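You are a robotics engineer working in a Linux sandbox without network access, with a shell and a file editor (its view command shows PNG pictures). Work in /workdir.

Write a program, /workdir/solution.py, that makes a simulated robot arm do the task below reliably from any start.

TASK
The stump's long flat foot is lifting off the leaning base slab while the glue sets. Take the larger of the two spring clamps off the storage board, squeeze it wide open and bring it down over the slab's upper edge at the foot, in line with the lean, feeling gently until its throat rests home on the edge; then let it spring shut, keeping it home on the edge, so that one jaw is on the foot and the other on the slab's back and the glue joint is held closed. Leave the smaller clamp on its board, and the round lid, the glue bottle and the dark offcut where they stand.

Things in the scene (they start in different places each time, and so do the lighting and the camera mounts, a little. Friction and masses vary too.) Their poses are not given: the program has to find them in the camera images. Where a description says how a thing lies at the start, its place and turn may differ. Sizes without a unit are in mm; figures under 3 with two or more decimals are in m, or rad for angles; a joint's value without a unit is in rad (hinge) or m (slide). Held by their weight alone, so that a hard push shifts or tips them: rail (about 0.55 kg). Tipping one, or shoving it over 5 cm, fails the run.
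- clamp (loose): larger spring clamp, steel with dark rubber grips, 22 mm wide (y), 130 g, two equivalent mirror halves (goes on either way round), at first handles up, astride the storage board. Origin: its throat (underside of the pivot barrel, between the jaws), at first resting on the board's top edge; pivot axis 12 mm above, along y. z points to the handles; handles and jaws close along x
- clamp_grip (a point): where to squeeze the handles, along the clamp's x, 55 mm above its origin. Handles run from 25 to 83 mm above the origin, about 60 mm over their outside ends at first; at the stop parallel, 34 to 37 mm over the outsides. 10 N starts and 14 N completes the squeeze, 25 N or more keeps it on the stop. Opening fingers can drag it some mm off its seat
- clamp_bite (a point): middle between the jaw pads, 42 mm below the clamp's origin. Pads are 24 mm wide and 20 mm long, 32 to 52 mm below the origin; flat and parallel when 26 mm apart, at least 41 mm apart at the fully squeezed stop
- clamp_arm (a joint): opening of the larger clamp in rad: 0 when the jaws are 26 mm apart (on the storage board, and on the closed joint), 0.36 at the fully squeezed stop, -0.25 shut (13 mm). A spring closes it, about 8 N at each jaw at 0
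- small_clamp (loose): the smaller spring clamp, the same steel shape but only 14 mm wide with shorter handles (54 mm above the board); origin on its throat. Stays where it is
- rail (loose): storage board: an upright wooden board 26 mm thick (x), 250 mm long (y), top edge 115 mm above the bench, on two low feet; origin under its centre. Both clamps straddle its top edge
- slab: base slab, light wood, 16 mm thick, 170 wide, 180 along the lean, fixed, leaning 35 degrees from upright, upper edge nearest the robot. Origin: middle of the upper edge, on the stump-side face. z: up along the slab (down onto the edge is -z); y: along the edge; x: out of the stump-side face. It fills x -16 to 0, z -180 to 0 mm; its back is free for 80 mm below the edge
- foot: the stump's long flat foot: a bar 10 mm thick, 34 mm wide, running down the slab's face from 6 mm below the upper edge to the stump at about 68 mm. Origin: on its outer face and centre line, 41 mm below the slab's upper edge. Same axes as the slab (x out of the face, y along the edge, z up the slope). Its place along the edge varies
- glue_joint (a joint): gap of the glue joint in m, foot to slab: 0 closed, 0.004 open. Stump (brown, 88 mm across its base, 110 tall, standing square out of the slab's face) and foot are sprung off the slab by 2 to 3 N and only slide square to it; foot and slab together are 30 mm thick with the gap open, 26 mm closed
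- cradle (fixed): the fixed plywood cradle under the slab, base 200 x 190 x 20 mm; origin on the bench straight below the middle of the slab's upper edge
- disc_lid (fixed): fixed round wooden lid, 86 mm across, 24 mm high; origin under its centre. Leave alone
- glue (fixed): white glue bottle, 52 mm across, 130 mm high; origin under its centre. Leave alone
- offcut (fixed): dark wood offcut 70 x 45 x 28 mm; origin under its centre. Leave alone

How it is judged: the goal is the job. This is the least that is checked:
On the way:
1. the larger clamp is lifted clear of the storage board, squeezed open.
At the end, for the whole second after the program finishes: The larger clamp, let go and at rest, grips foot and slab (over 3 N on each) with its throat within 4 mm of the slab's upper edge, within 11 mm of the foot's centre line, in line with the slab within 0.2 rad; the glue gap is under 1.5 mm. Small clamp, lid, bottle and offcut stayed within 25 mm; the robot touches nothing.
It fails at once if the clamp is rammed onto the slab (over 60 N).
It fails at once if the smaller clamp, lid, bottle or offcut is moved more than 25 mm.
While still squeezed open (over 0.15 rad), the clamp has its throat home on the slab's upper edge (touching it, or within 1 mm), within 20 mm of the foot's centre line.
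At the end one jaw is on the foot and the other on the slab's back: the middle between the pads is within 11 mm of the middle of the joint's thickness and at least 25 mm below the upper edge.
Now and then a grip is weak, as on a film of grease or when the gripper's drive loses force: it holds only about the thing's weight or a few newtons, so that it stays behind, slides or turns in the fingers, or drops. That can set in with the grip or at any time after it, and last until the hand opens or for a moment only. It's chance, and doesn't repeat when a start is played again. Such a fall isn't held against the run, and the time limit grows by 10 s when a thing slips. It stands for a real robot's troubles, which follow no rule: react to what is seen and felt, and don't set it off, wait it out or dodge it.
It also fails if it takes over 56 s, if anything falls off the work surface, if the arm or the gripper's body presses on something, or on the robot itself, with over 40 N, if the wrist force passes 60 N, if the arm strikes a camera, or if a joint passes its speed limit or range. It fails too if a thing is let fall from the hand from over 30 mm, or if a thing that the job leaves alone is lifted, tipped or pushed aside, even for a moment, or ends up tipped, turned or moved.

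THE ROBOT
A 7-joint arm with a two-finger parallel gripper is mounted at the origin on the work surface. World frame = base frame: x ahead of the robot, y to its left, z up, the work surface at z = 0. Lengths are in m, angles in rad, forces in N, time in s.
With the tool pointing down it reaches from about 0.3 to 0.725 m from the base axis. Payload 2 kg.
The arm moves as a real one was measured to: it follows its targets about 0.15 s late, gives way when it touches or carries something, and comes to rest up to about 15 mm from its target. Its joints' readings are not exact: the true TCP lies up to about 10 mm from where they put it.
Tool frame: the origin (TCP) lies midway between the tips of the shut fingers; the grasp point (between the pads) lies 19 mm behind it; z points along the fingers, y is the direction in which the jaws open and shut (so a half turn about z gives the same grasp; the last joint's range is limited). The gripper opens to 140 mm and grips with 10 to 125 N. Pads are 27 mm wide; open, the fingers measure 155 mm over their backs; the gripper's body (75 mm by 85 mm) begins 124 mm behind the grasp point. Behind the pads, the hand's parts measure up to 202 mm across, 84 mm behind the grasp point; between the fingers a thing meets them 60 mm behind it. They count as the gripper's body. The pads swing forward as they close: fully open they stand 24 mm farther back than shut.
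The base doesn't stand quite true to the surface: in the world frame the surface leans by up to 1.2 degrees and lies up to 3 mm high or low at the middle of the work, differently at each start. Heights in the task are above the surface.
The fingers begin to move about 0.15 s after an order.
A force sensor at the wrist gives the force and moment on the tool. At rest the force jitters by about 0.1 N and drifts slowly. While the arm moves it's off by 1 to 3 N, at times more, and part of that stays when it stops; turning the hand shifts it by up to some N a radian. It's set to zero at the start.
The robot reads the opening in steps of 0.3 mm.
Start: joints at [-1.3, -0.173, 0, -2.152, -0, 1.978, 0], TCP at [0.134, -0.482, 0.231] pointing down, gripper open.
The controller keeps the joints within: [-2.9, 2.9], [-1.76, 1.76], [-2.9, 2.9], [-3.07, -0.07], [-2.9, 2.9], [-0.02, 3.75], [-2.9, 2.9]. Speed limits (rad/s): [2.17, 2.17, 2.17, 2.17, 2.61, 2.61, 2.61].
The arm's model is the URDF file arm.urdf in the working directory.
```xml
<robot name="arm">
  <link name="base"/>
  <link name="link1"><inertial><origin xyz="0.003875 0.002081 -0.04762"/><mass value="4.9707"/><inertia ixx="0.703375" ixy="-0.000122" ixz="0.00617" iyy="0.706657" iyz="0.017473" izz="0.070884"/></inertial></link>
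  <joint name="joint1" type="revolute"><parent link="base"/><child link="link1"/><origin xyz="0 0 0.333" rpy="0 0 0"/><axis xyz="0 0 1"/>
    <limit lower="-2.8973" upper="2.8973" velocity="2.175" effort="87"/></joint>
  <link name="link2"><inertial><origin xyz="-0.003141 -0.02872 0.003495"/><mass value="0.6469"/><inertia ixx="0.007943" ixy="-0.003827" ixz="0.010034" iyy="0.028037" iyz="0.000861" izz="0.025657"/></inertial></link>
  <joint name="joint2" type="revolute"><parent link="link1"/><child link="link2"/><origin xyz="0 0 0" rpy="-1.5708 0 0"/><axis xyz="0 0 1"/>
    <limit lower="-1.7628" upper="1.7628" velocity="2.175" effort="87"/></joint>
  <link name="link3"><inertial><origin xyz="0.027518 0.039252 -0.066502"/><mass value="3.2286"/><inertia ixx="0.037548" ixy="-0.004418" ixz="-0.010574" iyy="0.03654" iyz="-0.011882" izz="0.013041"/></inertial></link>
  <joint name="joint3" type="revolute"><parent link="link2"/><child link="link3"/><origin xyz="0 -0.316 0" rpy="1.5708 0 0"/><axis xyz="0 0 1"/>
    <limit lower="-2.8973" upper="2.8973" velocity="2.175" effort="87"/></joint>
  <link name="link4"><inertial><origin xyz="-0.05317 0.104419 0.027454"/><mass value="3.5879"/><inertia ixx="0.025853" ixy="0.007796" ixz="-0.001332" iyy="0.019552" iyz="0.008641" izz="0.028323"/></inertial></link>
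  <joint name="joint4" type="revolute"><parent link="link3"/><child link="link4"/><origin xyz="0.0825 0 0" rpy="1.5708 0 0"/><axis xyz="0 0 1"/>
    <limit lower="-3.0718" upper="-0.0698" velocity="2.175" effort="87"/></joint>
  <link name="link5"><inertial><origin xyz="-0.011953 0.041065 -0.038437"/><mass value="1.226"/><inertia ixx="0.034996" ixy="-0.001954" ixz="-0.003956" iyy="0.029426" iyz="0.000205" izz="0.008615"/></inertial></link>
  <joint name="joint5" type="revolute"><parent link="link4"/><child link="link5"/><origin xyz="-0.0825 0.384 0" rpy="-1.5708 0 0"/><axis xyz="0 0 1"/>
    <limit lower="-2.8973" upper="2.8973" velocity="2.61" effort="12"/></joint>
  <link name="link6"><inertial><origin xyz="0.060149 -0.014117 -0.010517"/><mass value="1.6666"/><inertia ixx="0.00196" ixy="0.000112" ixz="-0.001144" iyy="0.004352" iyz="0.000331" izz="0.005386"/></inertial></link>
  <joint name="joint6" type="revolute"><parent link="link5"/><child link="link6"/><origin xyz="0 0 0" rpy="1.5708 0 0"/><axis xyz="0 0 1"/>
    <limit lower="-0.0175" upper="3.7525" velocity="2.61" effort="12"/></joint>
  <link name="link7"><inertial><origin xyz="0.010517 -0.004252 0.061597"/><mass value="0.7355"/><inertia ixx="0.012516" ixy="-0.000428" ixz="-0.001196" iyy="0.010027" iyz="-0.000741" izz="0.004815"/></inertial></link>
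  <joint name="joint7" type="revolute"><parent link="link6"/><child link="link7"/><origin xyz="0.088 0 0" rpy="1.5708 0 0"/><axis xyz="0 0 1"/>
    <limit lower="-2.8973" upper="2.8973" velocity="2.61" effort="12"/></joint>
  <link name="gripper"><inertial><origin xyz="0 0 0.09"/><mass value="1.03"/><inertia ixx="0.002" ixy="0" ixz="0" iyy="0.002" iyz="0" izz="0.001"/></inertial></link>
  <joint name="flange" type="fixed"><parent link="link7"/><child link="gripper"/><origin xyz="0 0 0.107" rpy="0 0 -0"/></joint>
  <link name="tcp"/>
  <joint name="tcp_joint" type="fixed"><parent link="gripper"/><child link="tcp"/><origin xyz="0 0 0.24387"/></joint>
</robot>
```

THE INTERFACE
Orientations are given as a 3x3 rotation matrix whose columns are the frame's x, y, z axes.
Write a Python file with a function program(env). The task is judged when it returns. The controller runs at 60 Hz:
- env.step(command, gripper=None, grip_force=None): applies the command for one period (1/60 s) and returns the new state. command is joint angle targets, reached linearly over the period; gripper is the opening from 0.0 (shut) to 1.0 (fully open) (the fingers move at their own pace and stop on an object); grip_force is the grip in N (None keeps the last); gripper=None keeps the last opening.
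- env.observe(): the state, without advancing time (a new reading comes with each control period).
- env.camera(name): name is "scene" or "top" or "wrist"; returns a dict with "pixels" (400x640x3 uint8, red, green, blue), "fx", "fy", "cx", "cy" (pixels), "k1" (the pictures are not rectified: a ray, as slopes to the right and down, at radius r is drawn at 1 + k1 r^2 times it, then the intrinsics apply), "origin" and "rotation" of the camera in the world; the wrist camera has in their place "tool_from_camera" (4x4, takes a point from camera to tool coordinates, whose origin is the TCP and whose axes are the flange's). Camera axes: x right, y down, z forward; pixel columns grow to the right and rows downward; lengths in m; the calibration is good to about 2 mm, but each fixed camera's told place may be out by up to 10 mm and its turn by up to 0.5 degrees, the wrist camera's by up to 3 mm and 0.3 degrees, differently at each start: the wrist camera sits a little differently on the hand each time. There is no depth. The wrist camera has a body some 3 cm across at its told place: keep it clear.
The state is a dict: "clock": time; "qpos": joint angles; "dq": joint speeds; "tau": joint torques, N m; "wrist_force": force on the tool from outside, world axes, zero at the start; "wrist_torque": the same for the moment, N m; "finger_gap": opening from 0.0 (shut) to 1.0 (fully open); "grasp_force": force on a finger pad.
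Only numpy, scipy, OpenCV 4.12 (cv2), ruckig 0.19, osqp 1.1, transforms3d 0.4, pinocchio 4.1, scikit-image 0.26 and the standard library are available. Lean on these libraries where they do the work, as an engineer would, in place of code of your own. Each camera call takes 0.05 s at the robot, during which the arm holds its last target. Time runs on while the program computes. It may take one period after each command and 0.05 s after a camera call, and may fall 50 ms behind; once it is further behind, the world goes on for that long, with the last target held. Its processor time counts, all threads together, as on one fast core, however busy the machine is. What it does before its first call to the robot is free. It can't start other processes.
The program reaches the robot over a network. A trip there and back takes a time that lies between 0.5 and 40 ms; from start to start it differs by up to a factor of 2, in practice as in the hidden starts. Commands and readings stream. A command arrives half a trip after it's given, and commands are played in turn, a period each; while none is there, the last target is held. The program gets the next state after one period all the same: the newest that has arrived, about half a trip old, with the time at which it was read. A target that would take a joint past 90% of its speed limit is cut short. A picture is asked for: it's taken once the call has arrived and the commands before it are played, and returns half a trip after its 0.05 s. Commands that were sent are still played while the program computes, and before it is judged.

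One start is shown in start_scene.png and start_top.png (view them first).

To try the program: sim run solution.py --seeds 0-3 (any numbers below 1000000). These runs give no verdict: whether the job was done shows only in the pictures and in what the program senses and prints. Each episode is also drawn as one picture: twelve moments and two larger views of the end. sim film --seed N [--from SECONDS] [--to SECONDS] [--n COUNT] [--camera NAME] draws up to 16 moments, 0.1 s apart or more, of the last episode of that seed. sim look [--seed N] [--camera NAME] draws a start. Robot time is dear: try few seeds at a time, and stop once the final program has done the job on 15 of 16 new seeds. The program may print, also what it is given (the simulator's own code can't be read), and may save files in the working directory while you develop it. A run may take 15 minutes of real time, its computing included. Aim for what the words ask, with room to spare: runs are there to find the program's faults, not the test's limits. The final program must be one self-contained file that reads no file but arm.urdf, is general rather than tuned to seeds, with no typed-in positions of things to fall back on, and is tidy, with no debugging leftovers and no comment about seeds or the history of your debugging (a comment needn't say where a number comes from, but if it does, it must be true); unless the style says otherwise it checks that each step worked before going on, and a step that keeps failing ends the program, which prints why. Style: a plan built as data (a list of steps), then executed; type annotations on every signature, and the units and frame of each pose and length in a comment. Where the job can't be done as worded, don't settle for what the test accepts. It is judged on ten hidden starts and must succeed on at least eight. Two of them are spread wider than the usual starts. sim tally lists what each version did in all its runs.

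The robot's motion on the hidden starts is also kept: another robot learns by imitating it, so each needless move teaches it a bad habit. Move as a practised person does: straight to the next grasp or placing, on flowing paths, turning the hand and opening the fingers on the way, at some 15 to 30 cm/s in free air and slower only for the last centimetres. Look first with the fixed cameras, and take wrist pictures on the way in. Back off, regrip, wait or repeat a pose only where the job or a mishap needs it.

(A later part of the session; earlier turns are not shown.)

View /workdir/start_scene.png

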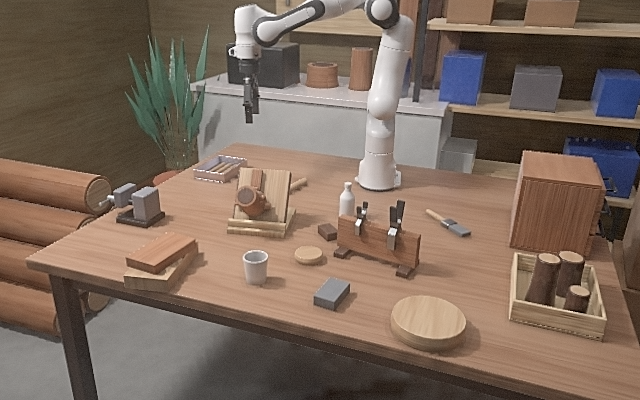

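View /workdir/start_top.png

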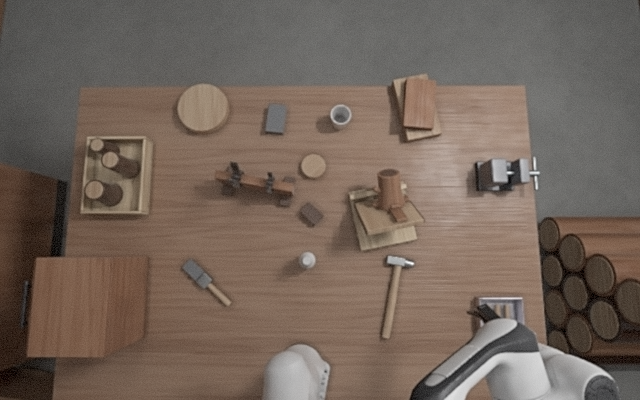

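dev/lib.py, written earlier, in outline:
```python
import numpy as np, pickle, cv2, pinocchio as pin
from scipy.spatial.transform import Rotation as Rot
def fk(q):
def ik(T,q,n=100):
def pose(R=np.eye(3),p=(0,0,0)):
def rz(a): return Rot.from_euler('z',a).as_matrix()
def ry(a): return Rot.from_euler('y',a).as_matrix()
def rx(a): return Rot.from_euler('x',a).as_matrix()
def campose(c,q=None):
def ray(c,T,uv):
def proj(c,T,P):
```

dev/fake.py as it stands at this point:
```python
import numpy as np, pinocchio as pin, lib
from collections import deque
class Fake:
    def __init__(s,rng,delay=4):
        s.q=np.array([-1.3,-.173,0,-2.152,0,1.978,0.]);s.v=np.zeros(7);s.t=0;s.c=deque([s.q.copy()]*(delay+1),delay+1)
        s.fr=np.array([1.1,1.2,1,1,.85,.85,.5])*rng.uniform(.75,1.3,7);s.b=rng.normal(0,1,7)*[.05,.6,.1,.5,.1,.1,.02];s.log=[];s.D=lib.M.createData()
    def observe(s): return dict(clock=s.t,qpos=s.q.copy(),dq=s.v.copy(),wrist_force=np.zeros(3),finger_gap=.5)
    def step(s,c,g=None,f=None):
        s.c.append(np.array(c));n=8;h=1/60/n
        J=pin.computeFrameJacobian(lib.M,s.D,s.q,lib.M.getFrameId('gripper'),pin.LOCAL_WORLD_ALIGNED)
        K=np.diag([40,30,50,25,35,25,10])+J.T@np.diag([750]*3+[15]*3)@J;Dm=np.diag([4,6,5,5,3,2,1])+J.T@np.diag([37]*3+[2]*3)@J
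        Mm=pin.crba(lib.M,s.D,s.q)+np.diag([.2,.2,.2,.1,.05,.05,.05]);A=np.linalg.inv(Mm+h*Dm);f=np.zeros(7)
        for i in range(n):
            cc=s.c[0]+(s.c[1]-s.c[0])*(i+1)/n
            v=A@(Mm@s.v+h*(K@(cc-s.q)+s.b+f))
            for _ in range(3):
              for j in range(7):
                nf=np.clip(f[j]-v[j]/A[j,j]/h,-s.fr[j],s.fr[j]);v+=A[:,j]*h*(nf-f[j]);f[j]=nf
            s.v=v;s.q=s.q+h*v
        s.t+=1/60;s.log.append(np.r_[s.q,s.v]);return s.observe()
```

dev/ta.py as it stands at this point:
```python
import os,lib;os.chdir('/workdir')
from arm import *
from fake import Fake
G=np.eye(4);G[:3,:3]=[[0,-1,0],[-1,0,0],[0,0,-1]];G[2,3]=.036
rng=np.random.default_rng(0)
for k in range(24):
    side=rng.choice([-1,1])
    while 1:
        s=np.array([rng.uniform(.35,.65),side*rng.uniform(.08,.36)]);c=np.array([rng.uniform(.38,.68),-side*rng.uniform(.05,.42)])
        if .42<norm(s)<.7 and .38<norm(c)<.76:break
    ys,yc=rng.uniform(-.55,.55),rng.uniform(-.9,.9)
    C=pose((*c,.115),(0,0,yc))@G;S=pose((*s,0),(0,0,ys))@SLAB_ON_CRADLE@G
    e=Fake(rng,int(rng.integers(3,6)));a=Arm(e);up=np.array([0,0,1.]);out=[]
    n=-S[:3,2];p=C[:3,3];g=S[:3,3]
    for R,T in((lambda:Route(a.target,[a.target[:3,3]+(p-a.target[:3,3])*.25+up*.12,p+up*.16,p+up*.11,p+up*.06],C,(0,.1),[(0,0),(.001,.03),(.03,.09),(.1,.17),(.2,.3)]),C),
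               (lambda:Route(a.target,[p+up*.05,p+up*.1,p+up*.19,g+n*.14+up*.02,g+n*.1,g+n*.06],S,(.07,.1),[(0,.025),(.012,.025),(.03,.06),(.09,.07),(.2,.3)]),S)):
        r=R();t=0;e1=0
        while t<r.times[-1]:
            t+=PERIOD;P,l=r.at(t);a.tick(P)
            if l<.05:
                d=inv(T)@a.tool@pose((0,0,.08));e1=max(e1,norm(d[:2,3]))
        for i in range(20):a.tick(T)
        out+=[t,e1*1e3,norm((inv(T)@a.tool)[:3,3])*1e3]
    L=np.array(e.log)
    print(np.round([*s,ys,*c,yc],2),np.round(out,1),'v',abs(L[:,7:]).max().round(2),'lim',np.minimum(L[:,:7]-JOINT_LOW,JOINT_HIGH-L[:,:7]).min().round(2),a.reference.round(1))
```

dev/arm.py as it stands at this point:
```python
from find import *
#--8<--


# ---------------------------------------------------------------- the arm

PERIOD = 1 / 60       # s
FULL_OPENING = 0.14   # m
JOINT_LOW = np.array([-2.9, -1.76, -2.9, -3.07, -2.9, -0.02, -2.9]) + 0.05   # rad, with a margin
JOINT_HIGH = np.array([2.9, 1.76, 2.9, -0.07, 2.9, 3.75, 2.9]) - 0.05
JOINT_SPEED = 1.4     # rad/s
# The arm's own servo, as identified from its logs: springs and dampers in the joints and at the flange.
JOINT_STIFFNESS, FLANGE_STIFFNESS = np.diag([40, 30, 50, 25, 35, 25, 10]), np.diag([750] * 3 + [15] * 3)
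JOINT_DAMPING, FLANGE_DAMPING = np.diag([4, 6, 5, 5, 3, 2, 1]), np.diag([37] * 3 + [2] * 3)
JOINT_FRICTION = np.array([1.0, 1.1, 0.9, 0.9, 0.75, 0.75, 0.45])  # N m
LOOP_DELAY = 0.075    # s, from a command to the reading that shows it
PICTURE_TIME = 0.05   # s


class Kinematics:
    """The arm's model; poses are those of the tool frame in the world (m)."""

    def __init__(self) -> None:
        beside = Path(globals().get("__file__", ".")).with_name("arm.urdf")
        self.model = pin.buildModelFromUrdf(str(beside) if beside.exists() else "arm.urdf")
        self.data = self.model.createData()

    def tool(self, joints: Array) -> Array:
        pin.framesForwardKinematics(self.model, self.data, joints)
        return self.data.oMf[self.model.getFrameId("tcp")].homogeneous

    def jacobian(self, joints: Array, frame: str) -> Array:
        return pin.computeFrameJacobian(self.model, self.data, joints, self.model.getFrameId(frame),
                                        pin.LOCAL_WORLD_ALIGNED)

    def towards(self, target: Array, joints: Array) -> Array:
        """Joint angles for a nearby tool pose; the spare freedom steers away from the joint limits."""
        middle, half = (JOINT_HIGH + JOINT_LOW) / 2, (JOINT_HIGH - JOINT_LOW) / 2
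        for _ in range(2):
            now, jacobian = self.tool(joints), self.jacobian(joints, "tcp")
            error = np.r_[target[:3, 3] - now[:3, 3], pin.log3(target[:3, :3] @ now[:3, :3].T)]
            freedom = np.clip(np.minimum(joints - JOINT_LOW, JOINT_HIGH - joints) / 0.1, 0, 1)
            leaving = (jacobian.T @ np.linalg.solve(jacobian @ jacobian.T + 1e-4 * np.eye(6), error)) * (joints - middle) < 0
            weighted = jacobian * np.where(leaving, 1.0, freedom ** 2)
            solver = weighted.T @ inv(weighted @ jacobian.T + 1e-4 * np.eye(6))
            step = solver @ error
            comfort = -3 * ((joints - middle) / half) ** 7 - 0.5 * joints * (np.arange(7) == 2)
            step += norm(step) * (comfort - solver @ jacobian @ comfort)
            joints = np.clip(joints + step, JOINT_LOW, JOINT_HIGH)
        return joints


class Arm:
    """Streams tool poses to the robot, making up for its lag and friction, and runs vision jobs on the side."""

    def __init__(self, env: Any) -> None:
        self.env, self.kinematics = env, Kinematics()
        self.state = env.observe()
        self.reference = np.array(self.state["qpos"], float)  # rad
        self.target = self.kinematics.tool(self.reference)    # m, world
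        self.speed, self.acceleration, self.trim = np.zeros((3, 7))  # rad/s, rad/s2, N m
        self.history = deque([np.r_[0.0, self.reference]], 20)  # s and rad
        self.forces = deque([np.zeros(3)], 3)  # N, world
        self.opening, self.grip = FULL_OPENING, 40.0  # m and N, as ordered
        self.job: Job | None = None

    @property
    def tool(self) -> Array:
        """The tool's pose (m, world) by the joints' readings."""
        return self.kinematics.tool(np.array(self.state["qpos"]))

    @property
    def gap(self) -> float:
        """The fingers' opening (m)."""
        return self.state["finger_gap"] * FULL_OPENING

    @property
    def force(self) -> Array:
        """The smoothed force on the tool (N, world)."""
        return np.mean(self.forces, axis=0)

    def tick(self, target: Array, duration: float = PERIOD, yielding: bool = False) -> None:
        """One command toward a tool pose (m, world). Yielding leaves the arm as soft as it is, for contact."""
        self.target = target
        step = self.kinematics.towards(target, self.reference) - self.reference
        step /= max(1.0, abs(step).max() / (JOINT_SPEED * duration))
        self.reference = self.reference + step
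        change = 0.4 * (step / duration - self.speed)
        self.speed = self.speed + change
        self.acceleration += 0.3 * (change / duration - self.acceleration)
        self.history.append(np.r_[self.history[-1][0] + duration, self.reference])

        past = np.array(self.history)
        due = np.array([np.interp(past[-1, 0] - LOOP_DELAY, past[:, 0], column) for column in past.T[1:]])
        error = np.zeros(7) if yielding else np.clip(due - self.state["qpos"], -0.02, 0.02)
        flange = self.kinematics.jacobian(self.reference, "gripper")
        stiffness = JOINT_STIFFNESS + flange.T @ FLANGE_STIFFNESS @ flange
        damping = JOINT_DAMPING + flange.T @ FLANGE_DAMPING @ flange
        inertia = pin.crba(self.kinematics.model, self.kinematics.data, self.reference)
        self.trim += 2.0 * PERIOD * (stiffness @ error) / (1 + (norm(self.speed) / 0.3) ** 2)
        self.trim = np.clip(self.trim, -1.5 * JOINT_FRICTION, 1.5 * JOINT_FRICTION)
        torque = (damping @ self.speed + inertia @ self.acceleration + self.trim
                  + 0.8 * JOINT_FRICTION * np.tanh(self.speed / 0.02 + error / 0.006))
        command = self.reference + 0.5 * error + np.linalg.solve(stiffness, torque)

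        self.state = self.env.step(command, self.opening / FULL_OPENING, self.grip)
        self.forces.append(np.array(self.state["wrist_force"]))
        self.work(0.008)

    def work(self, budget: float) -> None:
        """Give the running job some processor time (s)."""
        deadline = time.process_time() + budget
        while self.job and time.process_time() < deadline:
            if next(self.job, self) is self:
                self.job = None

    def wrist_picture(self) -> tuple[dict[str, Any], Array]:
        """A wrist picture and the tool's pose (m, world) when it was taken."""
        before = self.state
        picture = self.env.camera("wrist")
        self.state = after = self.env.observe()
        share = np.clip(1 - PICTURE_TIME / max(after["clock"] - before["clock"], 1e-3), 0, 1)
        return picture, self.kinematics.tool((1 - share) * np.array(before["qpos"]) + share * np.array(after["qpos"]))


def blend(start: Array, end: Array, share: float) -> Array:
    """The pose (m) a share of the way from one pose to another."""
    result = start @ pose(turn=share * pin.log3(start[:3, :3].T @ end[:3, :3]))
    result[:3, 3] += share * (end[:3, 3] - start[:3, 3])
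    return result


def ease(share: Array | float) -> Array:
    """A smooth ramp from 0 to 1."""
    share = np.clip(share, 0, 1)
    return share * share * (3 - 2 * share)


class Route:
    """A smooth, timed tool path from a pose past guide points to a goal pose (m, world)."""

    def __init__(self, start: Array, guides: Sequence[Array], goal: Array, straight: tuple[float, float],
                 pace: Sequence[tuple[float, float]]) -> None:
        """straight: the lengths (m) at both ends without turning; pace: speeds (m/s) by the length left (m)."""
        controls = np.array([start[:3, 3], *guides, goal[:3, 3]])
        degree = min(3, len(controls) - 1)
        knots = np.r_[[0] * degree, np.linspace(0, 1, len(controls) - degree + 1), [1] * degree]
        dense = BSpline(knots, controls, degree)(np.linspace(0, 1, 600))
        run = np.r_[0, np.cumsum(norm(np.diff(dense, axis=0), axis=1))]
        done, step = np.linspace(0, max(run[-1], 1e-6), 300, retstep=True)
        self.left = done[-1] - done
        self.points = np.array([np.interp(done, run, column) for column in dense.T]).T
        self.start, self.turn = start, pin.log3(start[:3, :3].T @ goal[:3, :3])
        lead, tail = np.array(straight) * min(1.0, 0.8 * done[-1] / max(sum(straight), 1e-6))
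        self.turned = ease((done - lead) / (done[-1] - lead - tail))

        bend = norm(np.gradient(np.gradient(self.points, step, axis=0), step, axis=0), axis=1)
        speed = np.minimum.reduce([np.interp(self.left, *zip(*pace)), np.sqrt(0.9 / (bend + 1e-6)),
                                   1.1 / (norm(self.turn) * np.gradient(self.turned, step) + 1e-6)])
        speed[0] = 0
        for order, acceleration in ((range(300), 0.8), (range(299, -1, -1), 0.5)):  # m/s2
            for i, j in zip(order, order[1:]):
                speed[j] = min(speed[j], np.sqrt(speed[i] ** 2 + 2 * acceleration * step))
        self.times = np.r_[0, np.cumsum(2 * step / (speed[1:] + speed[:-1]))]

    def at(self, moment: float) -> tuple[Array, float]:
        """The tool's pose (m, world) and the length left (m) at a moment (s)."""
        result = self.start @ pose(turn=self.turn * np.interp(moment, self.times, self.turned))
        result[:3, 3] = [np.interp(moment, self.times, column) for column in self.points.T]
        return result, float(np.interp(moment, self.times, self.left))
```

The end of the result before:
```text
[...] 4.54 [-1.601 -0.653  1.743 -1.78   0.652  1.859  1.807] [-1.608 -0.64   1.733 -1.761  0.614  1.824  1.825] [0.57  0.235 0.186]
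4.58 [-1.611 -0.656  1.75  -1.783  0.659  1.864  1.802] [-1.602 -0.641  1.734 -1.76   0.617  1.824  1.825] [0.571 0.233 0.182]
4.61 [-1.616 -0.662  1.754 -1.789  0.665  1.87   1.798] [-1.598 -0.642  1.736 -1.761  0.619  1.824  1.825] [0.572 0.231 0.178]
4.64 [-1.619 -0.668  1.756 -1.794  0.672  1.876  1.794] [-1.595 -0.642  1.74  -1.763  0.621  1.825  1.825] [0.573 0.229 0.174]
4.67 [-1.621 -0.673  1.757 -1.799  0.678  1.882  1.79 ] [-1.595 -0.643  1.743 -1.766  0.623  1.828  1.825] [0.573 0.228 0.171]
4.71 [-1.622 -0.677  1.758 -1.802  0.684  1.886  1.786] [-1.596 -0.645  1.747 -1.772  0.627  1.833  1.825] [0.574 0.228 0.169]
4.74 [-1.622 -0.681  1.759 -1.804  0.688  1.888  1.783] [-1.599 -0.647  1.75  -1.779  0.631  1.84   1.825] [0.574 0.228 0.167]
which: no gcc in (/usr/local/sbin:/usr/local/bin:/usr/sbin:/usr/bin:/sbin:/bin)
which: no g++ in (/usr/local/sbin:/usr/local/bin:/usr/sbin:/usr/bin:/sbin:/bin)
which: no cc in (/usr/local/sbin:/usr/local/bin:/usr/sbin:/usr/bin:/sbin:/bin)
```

```bash
cd /workdir/dev; cat > fake.py <<'E'
import numpy as np, pinocchio as pin, lib
from collections import deque
P0=np.r_[4.,.01, .2,.2,.2,.1,.05,.05,.05, 1.1,1.2,1,1,.85,.85,.5, np.zeros(7), np.zeros(7)+.05, 1,1]
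try: P0=np.load('/workdir/dev/fakeP.npy')
except: pass
GF=lib.M.getFrameId('gripper')
class Fake:
    def __init__(s,rng=None,P=P0,q=None):
        P=P.copy()
        if rng is not None:
            P[0]+=rng.uniform(-.7,1.2);P[9:16]*=rng.uniform(.75,1.3,7);P[16:23]=rng.normal(0,1,7)*[.05,.6,.1,.5,.1,.1,.02]
        s.P=P;s.q=np.array([-1.3,-.173,0,-2.152,0,1.978,0.]) if q is None else np.array(q);s.v=np.zeros(7);s.t=0;s.c=deque([s.q.copy()]*10,10);s.cf=s.q.copy()
        s.log=[];s.D=lib.M.createData();s.f=np.zeros(7)
    def observe(s): return dict(clock=s.t,qpos=s.q.copy(),dq=s.v.copy(),wrist_force=np.zeros(3),finger_gap=.5)
    def camera(s,n):
        for i in range(4): s.step(s.c[-1])
    def step(s,c,g=None,f=None):
        P=s.P;s.c.append(np.array(c));n=3;h=1/60/n
        J=pin.computeFrameJacobian(lib.M,s.D,s.q,GF,pin.LOCAL_WORLD_ALIGNED)
        K=P[30]*(np.diag([40,30,50,25,35,25,10])+J.T@np.diag([750]*3+[15]*3)@J);Dm=P[31]*(np.diag([4,6,5,5,3,2,1])+J.T@np.diag([37]*3+[2]*3)@J)+np.diag(P[23:30])
        Mm=pin.crba(lib.M,s.D,s.q)+np.diag(abs(P[2:9]));A=np.linalg.inv(Mm+h*Dm);f=s.f;fr=abs(P[9:16])
        cor=pin.nonLinearEffects(lib.M,s.D,s.q,s.v).copy()-pin.computeGeneralizedGravity(lib.M,s.D,s.q)
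        for i in range(n):
            u=8+(i+1)/n-max(P[0],0.01);k=int(u);cc=s.c[k]+(s.c[k+1]-s.c[k])*(u-k)
            s.cf=s.cf+(cc-s.cf)*h/(h+abs(P[1]))
            v=A@(Mm@s.v+h*(K@(s.cf-s.q)+P[16:23]+f-cor))
            for _ in range(2):
              for j in range(7):
                nf=min(max(f[j]-v[j]/A[j,j]/h,-fr[j]),fr[j]);v+=A[:,j]*(h*(nf-f[j]));f[j]=nf
            s.v=v;s.q=s.q+h*v
        s.t+=1/60;s.log.append(np.r_[s.q,s.v]);return s.observe()
E
cat > fitfake.py <<'E'
from lib import *
from fake import *
from scipy.optimize import least_squares
from multiprocessing import Pool
A=[(c,s) for c,g,s in pickle.load(open('data/run_1.pkl','rb'))['log'] if s['clock']<10]
B=pickle.load(open('data/survey1.pkl','rb'))[1][:320]
def res(P):
    out=[]
    for L in (A,B):
        e=Fake(P=P,q=L[0][1]['qpos']);t=L[0][1]['clock']-1/60;last=L[0][0]
        for c,s in L:
            while t<s['clock']-1.6/60: e.step(last);t+=1/60
            r=e.step(c);t+=1/60;last=c
            out.append(r['qpos']+r['dq']*(s['clock']-t)-s['qpos'])
    return np.array(out).ravel()
if __name__=='__main__':
    pool=Pool(4);sc=np.r_[1,.02,[.1]*7,[.3]*7,[.3]*7,[.5]*7,.1,.1]
    def jac(P):
        r=pool.map(res,[P]+[P+np.eye(32)[i]*sc[i]*.05 for i in range(32)]);return np.array([(x-r[0])/(sc[i]*.05) for i,x in enumerate(r[1:])]).T
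    print(res(P0).reshape(-1,7).std(0))
    r=least_squares(res,P0,jac,x_scale=sc,max_nfev=12,loss='soft_l1',f_scale=.003);print(r.x,r.fun.reshape(-1,7).std(0));np.save('fakeP.npy',r.x)
E
export OMP_NUM_THREADS=1 OPENBLAS_NUM_THREADS=1; time python3 fitfake.py
```

```text
[0.0182 0.0242 0.0119 0.0105 0.0175 0.0064 0.0098]
[ 1.4984  0.0593  0.2256  0.6659 -0.0235  0.0572  0.1521  0.1343  0.1035  0.4973  0.5514  0.8206  1.0573  0.7129  0.9077  0.4563  0.4492  0.5488  0.2214
 -0.3581 -0.2328  0.0414 -0.0736  3.5582  1.7936  0.1589 -0.751   0.0303 -0.1835 -0.0251  0.9425  0.9611] [0.006  0.0101 0.0057 0.0063 0.0106 0.0035 0.0049]

real	0m12.355s
user	0m39.077s
sys	0m0.137s
```

```bash
cd /workdir/dev; export OMP_NUM_THREADS=1 OPENBLAS_NUM_THREADS=1; python3 - <<'E'
from fitfake import *
r=res(P0).reshape(-1,7)*1e3
np.set_printoptions(precision=1)
for i,(c,s) in enumerate(A+B):
    if i%12==0: print('%.3f'%s['clock'],r[i],s['dq']*10)
t=np.array([s['clock'] for c,s in A]);print(np.unique(np.round(np.diff(t),3),return_counts=True))
E
```

```text
0.733 [ 0.  0.  0. -0.  0.  0.  0.] [ 0. -0.  0.  0. -0. -0.  0.]
0.933 [ 3.8 -2.8 -0.2  0.3 -0.  -0.1  0.4] [ 0.5 -0.9  0.5 -0.8 -0.  -0.2  0.6]
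1.133 [ 1.8 -2.4  1.2 -0.4 -3.9  3.7 -1.4] [ 1.9 -6.1  2.6 -3.3  0.8 -3.1  4.4]
1.333 [-0.8  4.2  0.1  3.9 -3.2  0.8 -2.3] [ 1.8 -6.6  2.5 -3.6  1.3 -2.   4.9]
1.533 [ 0.6 -2.3  1.9  1.5 -3.2 -0.8  0.1] [ 2.1 -4.3  3.  -1.9  2.2 -2.5  5.6]
1.733 [-2.8 -5.4  1.3 -0.1 -1.7  0.2 -3.6] [ 2.5 -3.8  3.4 -1.1  2.3 -2.5  6.6]
1.933 [-2.7 -0.4  1.7  2.5 -1.5 -0.1 -2.6] [ 2.3 -3.4  3.5 -0.7  2.8 -2.1  6.8]
2.133 [-3.2  0.4  0.9  4.3 -1.1 -1.9 -3.5] [ 2.4 -2.1  4.   0.   2.9 -1.3  7.6]
2.333 [-3.  -2.8  0.1  0.7 -0.   0.7 -4. ] [ 2.1 -0.9  4.   1.3  2.8 -1.2  7.7]
2.533 [-1.7 -3.7 -0.8  0.4  0.   0.8 -3.7] [ 1.7  0.3  4.5  2.1  2.6 -0.6  8. ]
2.733 [-0.6 -3.6 -2.6  0.5  0.5  0.7 -3.6] [1.2 1.7 4.7 2.9 2.  0.  8.2]
2.933 [ 2.1 -2.3 -3.8  0.7  0.1  0.7 -2.4] [ 0.3  2.6  5.2  3.8  1.3 -0.   8.2]
3.133 [ 1.9 -2.1 -4.4  1.7  0.5 -2.7 -2.7] [-0.4  3.8  6.   4.4  0.1  1.3  8.4]
3.333 [ 1.4 -3.9 -4.1  0.7  2.2 -0.7 -3.5] [-2.   5.1  7.5  5.2 -1.5  1.5  8.5]
3.533 [ 4.2 -6.4 -5.2 -2.   1.1  0.6 -3.9] [-4.5  7.3 11.   5.8 -4.8  2.1  9.7]
3.792 [ 6.5 -8.   0.9 -4.7  0.3  6.8  5.3] [-7.7  4.9  9.5  2.8 -2.8 -0.1  3.2]
3.992 [-42.4 -53.   31.6  59.3  86.4 -25.5 -21.7] [-10.2  -8.4   6.4   5.3  10.5  -3.   -3.8]
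4.192 [ -4.1 -60.8  -5.8  -6.4  39.9  -3.4 -22.6] [-3.3 -9.5  2.6 -4.6  6.   3.1 -4. ]
4.458 [ 1.5 -2.5 -6.6  8.9  4.9 -1.2 -6. ] [ 0.3 -2.8 -0.7  0.5  2.  -0.  -1. ]
4.658 [-1.4 -1.1 -2.7  1.9  3.8 -0.3 -4.6] [-0.1 -0.3  1.2 -1.   0.8  0.9 -0. ]
4.858 [ 4.5  4.5 -3.  -0.2  0.3  1.3  0.4] [-1.3 -1.1  0.7 -1.4  1.8  1.4 -1.5]
5.058 [ 4.6  6.3 -3.2 -1.2  0.4  2.7 -0.9] [ 0.8 -0.7  0.1  0.   0.6  0.3  0. ]
5.258 [ 1.5  5.8 -2.7 -0.3  1.1  0.3 -1.2] [-0.2 -0.4 -0.  -0.7  0.3  0.6 -0.4]
5.458 [ 2.7  5.3 -2.7  1.5 -0.2 -0.1 -0.2] [ 0.   0.1  0.   0.  -0.  -0.  -0. ]
5.658 [ 2.7  9.  -0.4 -4.9 -0.2 -0.1 -0.2] [ 0.1  0.5 -0.4  1.1  0.   0.3 -0. ]
5.858 [ 2.3  4.1  1.5 -8.4 -0.2  4.3 -0.2] [-0.  0. -0. -0.  0. -0. -0.]
6.058 [ 5.7  4.1 -4.6 -6.5 -0.2  4.5 -0.2] [ 0.4  0.  -0.8  0.3  0.  -0.9  0. ]
6.258 [  5.7   4.1 -12.4   8.3  -0.4   0.5  -0.1] [ 1.3  0.  -5.7  5.8 -0.7 -7.2  0.2]
6.458 [ 2.8  7.1 -1.8  3.1 -2.7 -0.9 -1.4] [-0.1  0.2 -3.   4.9 -0.5 -5.7 -0. ]
6.658 [ 8.6 14.4 -9.3 -5.8 -3.7  2.  -0.8] [ 1.5  0.4 -4.1 -0.9 -1.  -0.6 -3.4]
6.858 [ 5.4 18.9 -3.2 -4.7 -2.7  2.2  1.4] [  6.4   0.6 -10.6  -7.7  -0.    2.1  -9.8]
7.058 [-4.2 14.7  4.2  1.3 -1.8  3.4 -4.4] [ 5.7 -0.  -7.8 -8.   0.   5.  -9.2]
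7.258 [-3.   5.8 -4.7  2.5  3.3  4.5 -7. ] [  3.8  -0.   -8.1  -6.6   0.7   4.5 -10.8]
7.458 [-0.2 -0.5 -5.6  0.9  4.8  4.6 -5.5] [  3.1   1.8  -7.2  -5.2   0.7   4.4 -11. ]
7.658 [-3.1 -7.9 -5.5 -0.   6.2  3.2 -6.5] [  2.    2.8  -7.   -3.2   0.7   3.6 -11.2]
7.858 [-0.  -6.5 -4.6  1.2  4.8  2.9 -2.7] [  0.7   4.   -6.6  -0.8   0.8   1.9 -11.2]
8.058 [ 1.8 -4.9 -4.3  2.   4.2  1.8 -1.3] [-0.   5.3 -5.4  1.4  0.4  0.6 -9.8]
8.258 [-0.4 -3.8 -1.3  4.1  4.1  1.  -0.1] [-0.6  6.4 -4.4  3.9  0.   0.  -7.8]
8.458 [-0.5 -3.8  2.5  4.2  3.6  1.6  2.7] [-0.8  6.3 -2.5  4.5 -0.6 -1.  -4.4]
8.717 [-0.3 -2.   4.8  1.1  2.5 -0.9  3.9] [ 0.4  2.1  0.2 -0.2 -0.1  1.2 -0.3]
8.917 [  0.2   1.   -2.8  10.7   1.9 -11.4   1. ] [ 1.4 -0.8  0.9 -3.7  0.3  4.5  0.8]
9.175 [ 6.1 -5.9 -3.6  1.2  2.9 -0.5  3.5] [ 0.2  1.   0.1 -0.1  0.3  0.9  0. ]
9.375 [ 5.  -4.6 -2.8  2.4  3.1 -2.3  3.5] [ 1.1  1.1  0.7 -0.5  0.5  2.2  0. ]
9.575 [ 4.7 -0.4 -3.9  5.8  2.6 -1.8  4.9] [ 0.   0.3 -0.  -0.2  0.1  0.7 -0.3]
9.775 [ 7.1  0.9 -3.1  5.3  0.9 -1.3  6.2] [ 0.7  0.9  0.5 -0.4  0.4  1.6  0. ]
9.975 [ 4.4 -2.1 -3.6  3.9  0.2 -2.9  6.2] [ 0.7  1.2  0.2 -0.1  0.2  1.6 -0. ]
0.183 [ 0.2 -0.7 -0.   0.   0.  -0.   0. ] [ 0.   0.1  0.  -0.   0.  -0.  -0. ]
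0.383 [ 4.4 -1.8 -0.   0.  -2.8 -0.   0. ] [ 1.2  0.   0.  -0.   1.7 -0.   0. ]
0.583 [-0.4 -1.8  2.6  0.6 -5.9 -0.   0. ] [ 3.3  0.   0.4  0.9  5.1 -0.   0. ]
0.783 [-7.9 -1.6  6.9  0.9 -4.2 -0.   0. ] [4.7 0.1 0.2 1.5 7.4 0.  0. ]
0.983 [-12.2  -1.3   9.3   1.   -2.3  -0.    0. ] [4.9 0.4 0.1 1.7 7.7 0.  0. ]
1.183 [-11.8  -0.8   8.8   1.   -0.5  -0.    0.5] [3.7 0.3 0.  1.3 6.  0.  0. ]
1.383 [-9.2 -0.4  8.8  1.1  0.9  0.   0.5] [ 1.6  0.2  0.   0.6  3.  -0.   0. ]
1.583 [-2.7 -0.5  4.9  1.2  1.1 -0.   0.5] [-0.   0.1 -0.   0.   0.6  0.  -0. ]
1.783 [-0.3 -0.8  2.1  1.2  0.2  0.   0.5] [-0.   0.  -0.   0.   0.1 -0.  -0. ]
1.983 [ 0.2 -0.8  2.   1.2 -0.1 -0.   0.5] [-0. -0. -0.  0.  0.  0.  0.]
2.250 [ 0.5 -0.8  1.9  1.2 -0.2 -0.   0.5] [ 0.  0. -0.  0.  0.  0.  0.]
2.450 [ 1.5 -0.5  1.9  1.2 -0.3  0.   0.5] [0.2 0.3 0.  0.  0.2 0.  0. ]
2.650 [ 0.9 -1.8  1.9  1.3 -0.8 -1.4  0.5] [ 1.7  1.9 -0.  -0.3  0.8  1.4  0. ]
2.850 [-3.  -4.6  1.9  1.4 -0.3 -6.9  0.5] [ 2.7  2.5  0.  -1.5  1.1  4.2  0. ]
3.050 [-2.3 -2.6  1.9  2.1  0.1 -1.9  1.4] [ 1.6  1.4 -0.  -1.   0.7  2.8 -0.1]
3.250 [ 1.1  2.   1.9  5.  -0.3  0.9  3.3] [ 0.  -0.  -0.  -0.1  0.1  0.3 -0. ]
3.450 [ 1.8  0.4  1.   4.9 -1.3 -0.2  4.5] [-0. -0. -0. -0.  0.  0. -0.]
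3.650 [ 1.9 -0.3  0.7  4.9 -1.3 -0.2  4.6] [-0. -0. -0. -0.  0.  0.  0.]
3.908 [ 2.  -0.3  0.7  4.9 -1.4 -0.2  4.6] [-0. -0.  0. -0.  0.  0.  0.]
4.108 [ 2.3 -0.2  0.7  4.9 -1.3 -0.9  4.8] [ 0.   0.  -0.   0.   0.1  0.2 -0.1]
4.308 [ 2.8  1.2  0.7  4.  -1.5 -1.6  6.4] [ 0.5  1.8 -0.   0.6  0.5  1.5 -0.5]
4.508 [ 2.3 -3.7  0.7 -0.2 -1.2  0.3  6. ] [ 0.6  4.1  0.   2.8  0.5  1.4 -0.5]
4.708 [ 2.2 -4.4  0.7 -0.1 -1.3 -0.1  6.4] [ 0.3  3.4  0.   2.5  0.3  0.6 -0.4]
4.908 [ 2.4  0.9  0.7  2.9 -1.   0.5  5.3] [ 0.   0.7  0.   0.8  0.  -0.   0. ]
5.108 [ 2.5  1.7  0.7  3.  -1.   0.5  5.3] [ 0.   0.   0.   0.1  0.  -0.   0. ]
5.308 [ 2.5  0.1  0.7  2.8 -1.   0.5  5.3] [ 0. -0.  0.  0. -0. -0.  0.]
(array([0. , 0.1, 0.1]), array([537,   3,   1]))
```

```bash
cd /workdir/dev; export OMP_NUM_THREADS=1 OPENBLAS_NUM_THREADS=1; sed -i 's/P=s.P;s.c.append(np.array(c));/P=s.P;lim=.9*np.array([2.17]*4+[2.61]*3)\/60;s.c.append(s.c[-1]+np.clip(c-s.c[-1],-lim,lim));/; s/s.step(s.c\[-1\])/s.step(s.last)/; s/        P=s.P;lim/        s.last=c;P=s.P;lim/' fake.py; rm fakeP.npy; sed -i "s/if s\['clock'\]<10\]/if s['clock']<10]/; s/    return np.array(out).ravel()/    out=np.array(out);out[172:215]=0;out[288:325]=0;return out.ravel()/; s/max_nfev=12/max_nfev=30/" fitfake.py; python3 fitfake.py
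```

```text
[0.0031 0.0043 0.005  0.0046 0.0028 0.0034 0.0048]
[ 3.6402  0.0247 -0.0027  0.0902  0.003   0.1572 -0.0017  0.0426  0.0488  0.7001  0.633   0.6635  0.8804  0.7066  0.8026  0.3762  0.2418  0.3591  0.1643
 -0.1825 -0.1803  0.073  -0.0882  0.6774  0.5114  0.1526  0.0402 -0.4801 -0.2454 -0.076   0.8683  0.9242] [0.0017 0.0035 0.0022 0.0017 0.0017 0.0015 0.0029]
```

```bash
cd /workdir/dev; export OMP_NUM_THREADS=1 OPENBLAS_NUM_THREADS=1; python3 - <<'E'
s=open('arm.py').read()
a=s.index('    def towards');b=s.index('class Arm:')
s=s[:a]+'''    def towards(self, target: Array, joints: Array, elbow: float) -> Array:
        """Joint angles (rad) for a nearby tool pose, with the third joint, the arm's spare freedom, at elbow."""
        joints = np.where(NOT_ELBOW, joints, elbow)
        for _ in range(2):
            now, jacobian = self.tool(joints), self.jacobian(joints, "tcp") * NOT_ELBOW
            error = np.r_[target[:3, 3] - now[:3, 3], pin.log3(target[:3, :3] @ now[:3, :3].T)]
            step = jacobian.T @ np.linalg.solve(jacobian @ jacobian.T + 1e-4 * np.eye(6), error)
            joints = np.clip(joints + step, JOINT_LOW, JOINT_HIGH)
        return joints

    def plan_elbow(self, poses: Sequence[Array], shares: Array, joints: Array) -> tuple[float, float, Array]:
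        """The elbow angle (rad) to end a run of poses with, so that the joints move little and keep off their
        limits; also that choice's cost and its joint path (rad)."""
        options = []
        for elbow in (joints[2], -1.0, -0.5, 0.0, 0.5, 1.0):
            path = [joints]
            for target, share in zip(poses, shares):
                path.append(self.towards(target, path[-1], joints[2] + share * (elbow - joints[2])))
            path = np.array(path)
            squeeze = np.maximum(0.3 - np.minimum(path - JOINT_LOW, JOINT_HIGH - path), 0).max(0).sum()
            miss = norm(self.tool(path[-1]) - poses[-1])
            cost = 3 * (np.diff(path, axis=0) ** 2).sum() + 0.2 * elbow ** 2 + 30 * squeeze ** 2 + 300 * miss
            options.append((elbow, cost, path))
        return min(options, key=lambda option: option[1])


'''+s[b:]
a=s.index('    def tick');b=s.index('        self.state = self.env.step')
s=s[:a]+'''    def tick(self, target: Array, duration: float = PERIOD, yielding: bool = False) -> None:
        """One command toward a tool pose (m, world). Yielding leaves the arm as soft as it is, for contact."""
        self.target = target
        self.aim = self.kinematics.towards(target, self.aim, self.elbow)
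        pull = SMOOTHING ** 2 * (self.aim - self.reference - duration * self.speed) - 2 * SMOOTHING * self.speed
        speed = self.speed + duration * pull / (1 + duration * SMOOTHING) ** 2
        speed /= max(1.0, abs(speed).max() / JOINT_SPEED)
        acceleration, self.speed = (speed - self.speed) / duration, speed
        self.reference = self.reference + duration * speed
        self.history.append(np.r_[self.history[-1][0] + duration, self.reference, speed])

        past = np.array(self.history)
        due = np.array([np.interp(past[-1, 0] - LOOP_DELAY, past[:, 0], column) for column in past.T[1:]])
        error = np.clip(due[:7] - self.state["qpos"], -0.02, 0.02) * (not yielding)
        speed_error = np.clip(due[7:] - self.state["dq"], -0.2, 0.2) * (not yielding)
        flange = self.kinematics.jacobian(self.reference, "gripper")
        stiffness = JOINT_STIFFNESS + flange.T @ FLANGE_STIFFNESS @ flange
        damping = JOINT_DAMPING + flange.T @ FLANGE_DAMPING @ flange
        inertia = 1.1 * pin.crba(self.kinematics.model, self.kinematics.data, self.reference) + 0.05 * np.eye(7)
        self.trim += GAINS[0] * PERIOD * (stiffness @ error) / (1 + (norm(speed) / GAINS[5]) ** 2)
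        self.trim = np.clip(self.trim, -1.5 * JOINT_FRICTION, 1.5 * JOINT_FRICTION)
        torque = (damping @ speed + inertia @ (acceleration + GAINS[1] * speed_error) + self.trim
                  + GAINS[2] * JOINT_FRICTION * np.tanh(speed / GAINS[6] + GAINS[3] * error))
        command = self.reference + GAINS[4] * error + np.linalg.solve(stiffness, torque)

'''+s[b:]
s=s.replace('''        self.speed, self.acceleration, self.trim = np.zeros((3, 7))  # rad/s, rad/s2, N m
        self.history = deque([np.r_[0.0, self.reference]], 20)  # s and rad
''','''        self.aim, self.elbow = self.reference, self.reference[2]  # rad: the joints for the target, unsmoothed
        self.speed, self.trim = np.zeros((2, 7))  # rad/s and N m
        self.history = deque([np.r_[0.0, self.reference, self.speed]], 12)  # s, rad and rad/s
''').replace('LOOP_DELAY = 0.075 ','''NOT_ELBOW = np.arange(7) != 2
SMOOTHING = 22.0      # 1/s, of the joint reference
GAINS=[2,5,.9,100,.3,.3,.02]
LOOP_DELAY = 0.085 ''').replace('[1.0, 1.1, 0.9, 0.9, 0.75, 0.75, 0.45]','[0.85, 0.85, 0.8, 0.95, 0.8, 0.85, 0.45]')
a=s.index('class Route')
s=s[:a]+'''class Route:
    """A smooth, timed tool path from the arm's present target past guide points to a goal pose (m, world)."""

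    def __init__(self, arm: Arm, guides: Sequence[Array], goal: Array, straight: tuple[float, float],
                 pace: Sequence[tuple[float, float]]) -> None:
        """straight: the lengths (m) at both ends without turning; pace: speeds (m/s) by the length left (m)."""
        self.start, self.goal = arm.target, goal
        controls = np.array([self.start[:3, 3], *guides, goal[:3, 3]])
        degree = min(3, len(controls) - 1)
        knots = np.r_[[0] * degree, np.linspace(0, 1, len(controls) - degree + 1), [1] * degree]
        dense = BSpline(knots, controls, degree)(np.linspace(0, 1, 2000))
        run = np.r_[0, np.cumsum(norm(np.diff(dense, axis=0), axis=1))]
        done, step = np.linspace(0, max(run[-1], 1e-6), 301, retstep=True)
        self.left = done[-1] - done
        self.points = np.array([np.interp(done, run, column) for column in dense.T]).T
        self.turn = pin.log3(self.start[:3, :3].T @ goal[:3, :3])
        lead, tail = np.array(straight) * min(1.0, 0.8 * done[-1] / max(sum(straight), 1e-6))
        self.turned = ease((done - lead) / (done[-1] - lead - tail))

        knots = np.arange(0, 301, 15)
        elbow, self.cost, path = arm.kinematics.plan_elbow([self.tool(i) for i in knots[1:]], self.turned[knots[1:]],
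                                                           arm.aim)
        self.elbows = arm.aim[2] + self.turned * (elbow - arm.aim[2])
        joint_rate = np.interp(np.arange(301), knots, abs(np.gradient(path, 15 * step, axis=0)).max(1))  # rad/m
        bend = norm(np.gradient(np.gradient(self.points, step, axis=0), step, axis=0), axis=1)  # 1/m
        speed = np.minimum.reduce([np.interp(self.left, *zip(*pace)), np.sqrt(0.8 / (bend + 1e-6)),
                                   0.8 * JOINT_SPEED / (joint_rate + 1e-6)])
        speed[0] = 0
        for order, acceleration in ((range(301), 0.7), (range(300, -1, -1), 0.5)):  # m/s2
            for i, j in zip(order, order[1:]):
                speed[j] = min(speed[j], np.sqrt(speed[i] ** 2 + 2 * acceleration * step))
        self.times = np.r_[0, np.cumsum(2 * step / (speed[1:] + speed[:-1] + 1e-6))]

    def tool(self, index: float) -> Array:
        """The tool's pose (m, world) at a sample of the path, or between two."""
        result = self.start @ pose(turn=self.turn * np.interp(index, range(301), self.turned))
        result[:3, 3] = [np.interp(index, range(301), column) for column in self.points.T]
        return result

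    def at(self, moment: float) -> tuple[Array, float, float]:
        """The tool's pose (m, world), the elbow angle (rad) and the length left (m) at a moment (s)."""
        index, elbow, left = (np.interp(moment, self.times, row) for row in (range(301), self.elbows, self.left))
        return self.tool(index), elbow, left
'''
open('arm.py','w').write(s)
E
cat > ta.py <<'E'
import os,lib,sys;os.chdir('/workdir')
from arm import *
import arm as A
from fake import Fake
G=np.eye(4);G[:3,:3]=[[0,-1,0],[-1,0,0],[0,0,-1]];G[2,3]=.036
def one(k,gains=None,lead=.03,verbose=False):
    if gains is not None: A.GAINS[:]=gains
    rng=np.random.default_rng(k)
    side=rng.choice([-1,1])
    while 1:
        s=np.array([rng.uniform(.35,.65),side*rng.uniform(.08,.36)]);c=np.array([rng.uniform(.38,.68),-side*rng.uniform(.05,.42)])
        if .43<norm(s)<.7 and .38<norm(c)<.76:break
    ys,yc=rng.uniform(-.55,.55),rng.uniform(-.9,.9)
    C=pose((*c,.115),(0,0,yc))@G;S=pose((*s,0),(0,0,ys))@SLAB_ON_CRADLE@G
    e=Fake(rng);a=Arm(e);up=np.array([0,0,1.]);out=[]
    n=-S[:3,2];p=C[:3,3];g=S[:3,3];tc=0
    for R,T,looks in((lambda:Route(a,[a.target[:3,3]+(p-a.target[:3,3])*.25+up*.12,p+up*.16,p+up*.11,p+up*.06],C,(0,.1),[(0,0),(.001,.03),(.03,.09),(.1,.17),(.2,.29)]),C,[.16,.07]),
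               (lambda:Route(a,[p+up*.05,p+up*.1,p+up*.19,g+n*.14+up*.02,g+n*.1,g+n*.06],S,(.07,.1),[(0,.025),(.012,.025),(.03,.06),(.09,.07),(.2,.29)]),S,[.15,.085])):
        t0=time.process_time();r=R();tc=time.process_time()-t0;t=0;e1=[];du=PERIOD
        while t<r.times[-1]:
            lk=bool(looks) and r.at(t)[2]<looks[0];du+=lk*lead
            t+=du;P,a.elbow,l=r.at(t);a.tick(P,du);du=PERIOD+lk*lead
            if lk: looks.pop(0);e.camera('w');a.state=e.observe()
            if l<.05:
                d=inv(T)@a.tool@pose((0,0,.08*(T is S)));e1.append(norm(d[:2,3]))
        for i in range(20):a.tick(T)
        out+=[t,max(e1)*1e3,norm((inv(T)@a.tool)[:3,3])*1e3]
    L=np.array(e.log);X=np.array([lib.fk(q)[:3,3] for q in L[::3,:7]]);acc=np.diff(X,2,axis=0)*400;jerk=np.sqrt((np.diff(acc,axis=0)**2).sum(1).mean())*20
    if verbose: print(np.round([*s,ys,*c,yc],2),np.round(out,1),'v',abs(L[:,7:]).max().round(2),'lim',np.minimum(L[:,:7]-JOINT_LOW,JOINT_HIGH-L[:,:7]).min().round(2),a.reference.round(1),round(jerk,1),round(tc,3))
    return out+[jerk]
if __name__=='__main__':
    for k in range(30): one(k,verbose=True)
E
python3 ta.py
cat > tune.py <<'E'
from ta import *
from multiprocessing import Pool
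pool=Pool(4)
def ev(g,lead=.03):
    r=np.array(pool.starmap(one,[(k,g,lead) for k in range(12)])).mean(0);return r[1]+r[2]*.5+r[4]+r[5]*.3+r[6]*.7,r
g=list(A.GAINS);best,r=ev(g);print(best,r,ev(g,0))
for it in range(2):
  for i in range(7):
    for f in (.5,1.7) if i!=2 else (.85,1.12):
        h=list(g);h[i]*=f;c,r=ev(h)
        if c<best-.02: best,g=c,h;print(np.round(g,3),round(c,2),r);break
print(ev(g,0),ev(g,.015))
E
time python3 tune.py
```

```text
[ 0.43  0.09  0.45  0.38 -0.35  0.19] [2.7 0.6 0.7 4.7 3.7 0.8] v 1.69 lim 0.01 [-0.3 -1.1  0.5 -3.   1.   2.4  0.5] 21.7 0.007
[ 0.64 -0.12 -0.08  0.66  0.17  0.59] [4.6 1.5 1.2 4.3 1.3 1. ] v 1.17 lim 0.44 [-0.2 -0.2  0.  -2.5  0.3  3.   1.2] 3.2 0.007
[ 0.44  0.31  0.25  0.41 -0.27 -0.56] [3.  0.5 0.8 5.3 1.  1. ] v 1.15 lim 0.24 [ 0.7 -0.5  0.  -2.8 -0.7  2.7  2.6] 3.0 0.007
[ 0.42  0.3  -0.07  0.55 -0.08 -0.04] [  3.7   0.5   1.    4.9 242.8 296.5] v 2.66 lim 0.0 [-2.4 -1.7  1.  -2.8  2.8  0.   2.8] 26.7 0.007
[ 0.5   0.35 -0.14  0.4  -0.27  0.54] [2.9 2.2 1.3 5.6 0.7 1.4] v 1.14 lim -0.0 [ 0.3 -0.1  0.5 -2.3 -0.7  2.5  2.8] 3.0 0.007
[ 0.59  0.22 -0.13  0.47 -0.07 -0.16] [3.6 2.5 1.5 4.2 1.1 1.2] v 1.14 lim 0.15 [-0.  -0.2  0.5 -2.4 -0.6  2.7  2.7] 3.6 0.007
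[ 0.45 -0.18  0.15  0.49  0.42  0.31] [5.1 1.8 1.7 5.3 0.7 0.2] v 1.14 lim 0.2 [-0.6 -0.6  0.  -2.8  0.7  2.5  0.3] 3.3 0.007
[ 0.62  0.3   0.41  0.45 -0.16 -0.89] [3.5 2.6 1.4 4.6 2.2 1.1] v 1.13 lim 0.52 [ 0.4 -0.1  0.  -2.4 -0.1  3.   1.7] 3.1 0.007
[ 0.65  0.17 -0.12  0.62 -0.37 -0.11] [3.4 1.4 0.7 5.1 0.6 1. ] v 1.22 lim 0.25 [ 0.3 -0.1  0.  -2.4 -0.7  2.8  2.6] 3.3 0.007
[ 0.44 -0.25  0.46  0.61  0.31  0.65] [4.9 2.3 1.4 5.4 0.8 0.5] v 1.19 lim 0.49 [-0.4 -0.4 -0.5 -2.5  0.6  2.3 -0.1] 3.2 0.007
[ 0.41  0.31 -0.4   0.42 -0.24  0.34] [3.  3.1 1.3 5.7 0.5 0.4] v 1.37 lim -0.01 [ 0.5 -0.3  0.5 -2.4 -0.6  2.2  2.8] 3.4 0.007
[ 0.5  -0.25  0.47  0.39  0.1  -0.77] [4.1 1.4 0.9 5.  0.9 0.4] v 1.14 lim 0.44 [-0.3 -0.2 -0.5 -2.4  0.7  2.3 -0.1] 3.1 0.007
[ 0.63  0.13 -0.3   0.43 -0.18  0.31] [3.2 0.6 0.6 4.7 1.  1.2] v 1.22 lim 0.11 [-0.2 -0.1  0.5 -2.4 -0.7  2.7  2.7] 3.6 0.007
[ 0.61  0.31  0.49  0.46 -0.08  0.2 ] [3.5 0.4 1.1 4.3 1.7 1.2] v 0.93 lim 0.54 [-0.  -0.1  0.5 -2.4  0.2  3.   1.4] 3.1 0.007
[ 0.46 -0.28  0.05  0.64  0.29  0.47] [4.9 2.2 1.6 5.3 0.7 1.1] v 1.21 lim 0.33 [-0.2 -0.5 -0.5 -2.7  0.4  2.7  0.4] 3.2 0.008
[ 0.59  0.18 -0.39  0.39 -0.26  0.39] [2.9 1.3 1.  4.9 2.1 2.1] v 1.25 lim 0.04 [-0.5 -0.3  1.  -2.4 -0.5  2.6  2.8] 4.1 0.007
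[ 0.48  0.11 -0.53  0.48 -0.28  0.67] [3.1 1.8 1.1 5.2 0.8 0.6] v 1.21 lim -0.0 [ 0.  -0.6  0.5 -2.7 -0.4  2.5  2.8] 3.4 0.007
[ 0.4   0.24 -0.13  0.49 -0.13 -0.13] [3.5 2.3 1.2 4.8 0.6 0.7] v 1.2 lim 0.16 [ 0.4 -0.7  0.5 -2.9 -0.3  2.5  2.7] 3.4 0.007
[ 0.57  0.16  0.07  0.4  -0.41  0.26] [2.7 0.5 0.7 5.1 2.2 1.5] v 1.1 lim 0.3 [-0.1 -0.4  0.5 -2.7  0.1  2.9  1.8] 3.2 0.007
[ 0.63  0.16  0.24  0.4  -0.16  0.51] [3.2 2.5 1.4 4.3 1.  1.1] v 1.09 lim 0.45 [-0.2 -0.2  0.5 -2.5  0.3  3.   1.3] 3.3 0.008
[ 0.49  0.11 -0.47  0.54 -0.2  -0.72] [3.6 0.9 1.1 4.4 0.6 0.8] v 1.13 lim 0.02 [ 0.  -0.6  0.5 -2.7 -0.4  2.6  2.8] 3.0 0.007
[ 0.53 -0.28  0.53  0.41  0.28 -0.14] [4.5 2.2 0.9 5.3 1.3 0.6] v 1.14 lim 0.54 [-0.3 -0.  -0.5 -2.2  0.7  2.2 -0.2] 2.9 0.008
[ 0.52  0.25 -0.19  0.4  -0.23 -0.51] [3.  2.2 0.9 4.9 0.9 1.5] v 1.14 lim -0.0 [ 0.1 -0.3  0.5 -2.5 -0.6  2.6  2.8] 3.2 0.007
[ 0.54 -0.12  0.39  0.41  0.29 -0.54] [4.6 1.2 1.  4.8 0.9 1.4] v 1.16 lim 0.17 [ 0.1 -0.4 -0.5 -2.6  0.5  2.7  0.4] 3.1 0.007
[ 0.47 -0.24  0.08  0.53  0.26  0.67] [4.6 1.2 1.1 4.9 1.4 1.1] v 0.94 lim 0.32 [-0.7 -0.5  0.  -2.7  0.8  2.6  0.2] 2.6 0.007
[ 0.41  0.36 -0.3   0.62 -0.09  0.48] [3.9 1.9 1.3 5.1 0.8 0.7] v 1.24 lim -0.0 [ 0.  -0.4  1.  -2.4 -0.4  2.3  2.8] 3.5 0.007
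[ 0.42  0.1   0.05  0.59 -0.35  0.24] [ 3.4  2.   1.3  5.6 22.6 23.3] v 2.02 lim -0.02 [ 0.7 -1.1 -0.5 -3.  -1.   2.4  2.5] 15.4 0.007
[ 0.44 -0.11  0.32  0.48  0.39 -0.88] [5.6 2.3 1.2 6.1 0.7 0.1] v 1.2 lim -0.0 [-0.5 -0.7 -0.  -2.9  0.7  2.5  0.2] 3.5 0.008
[ 0.62  0.29 -0.19  0.39 -0.07  0.68] [3.4 2.9 2.1 5.6 3.1 1.9] v 1.18 lim -0.01 [ 1.6  0.  -1.  -2.2 -0.7  2.5  2.8] 3.7 0.007
[ 0.5   0.23 -0.53  0.46 -0.1  -0.19] [3.5 2.4 1.3 4.7 0.5 0.3] v 1.33 lim -0.01 [ 0.2 -0.2  0.5 -2.4 -0.6  2.3  2.8] 3.9 0.008
35.985839223263476 [ 3.7172  1.7136  1.1633  4.9964 21.3486 25.4625  6.719 ] (np.float64(37.05515404891791), array([ 3.7153,  1.8057,  1.2304,  4.9986, 21.4553, 25.4349,  7.9263]))
[  3.4    5.     0.9  100.     0.3    0.3    0.02] 35.93 [ 3.7172  1.7496  0.8784  4.9964 21.4266 25.3541  6.7319]
[  3.4     5.      1.008 100.      0.3     0.3     0.02 ] 35.47 [ 3.7172  1.5015  0.832   4.9964 21.2491 25.3316  6.7142]
[  3.4     5.      1.008 170.      0.3     0.3     0.02 ] 35.4 [ 3.7172  1.4822  0.7959  4.9964 21.2251 25.3455  6.7079]
[  3.4     5.      1.008 170.      0.3     0.3     0.01 ] 35.23 [ 3.7172  1.5182  0.6676  4.9964 21.1572 25.2414  6.639 ]
[  5.78    5.      1.008 170.      0.3     0.3     0.01 ] 35.1 [ 3.7172  1.515   0.455   4.9964 21.144  25.1939  6.6468]
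[  5.78    5.      1.129 170.      0.3     0.3     0.01 ] 35.01 [ 3.7172  1.4039  0.4454  4.9964 21.119  25.1915  6.7193]
[  5.78    5.      1.129 289.      0.3     0.3     0.01 ] 34.89 [ 3.7172  1.3354  0.4435  4.9964 21.0884 25.1959  6.7003]
(np.float64(35.79472091172356), array([ 3.7153,  1.2447,  0.5173,  4.9986, 21.2083, 25.1842,  7.8968])) (np.float64(34.94383801533589), array([ 3.7128,  1.0925,  0.4788,  5.0003, 21.1899, 25.2029,  6.9447]))

real	0m24.219s
user	1m29.320s
sys	0m0.278s
```

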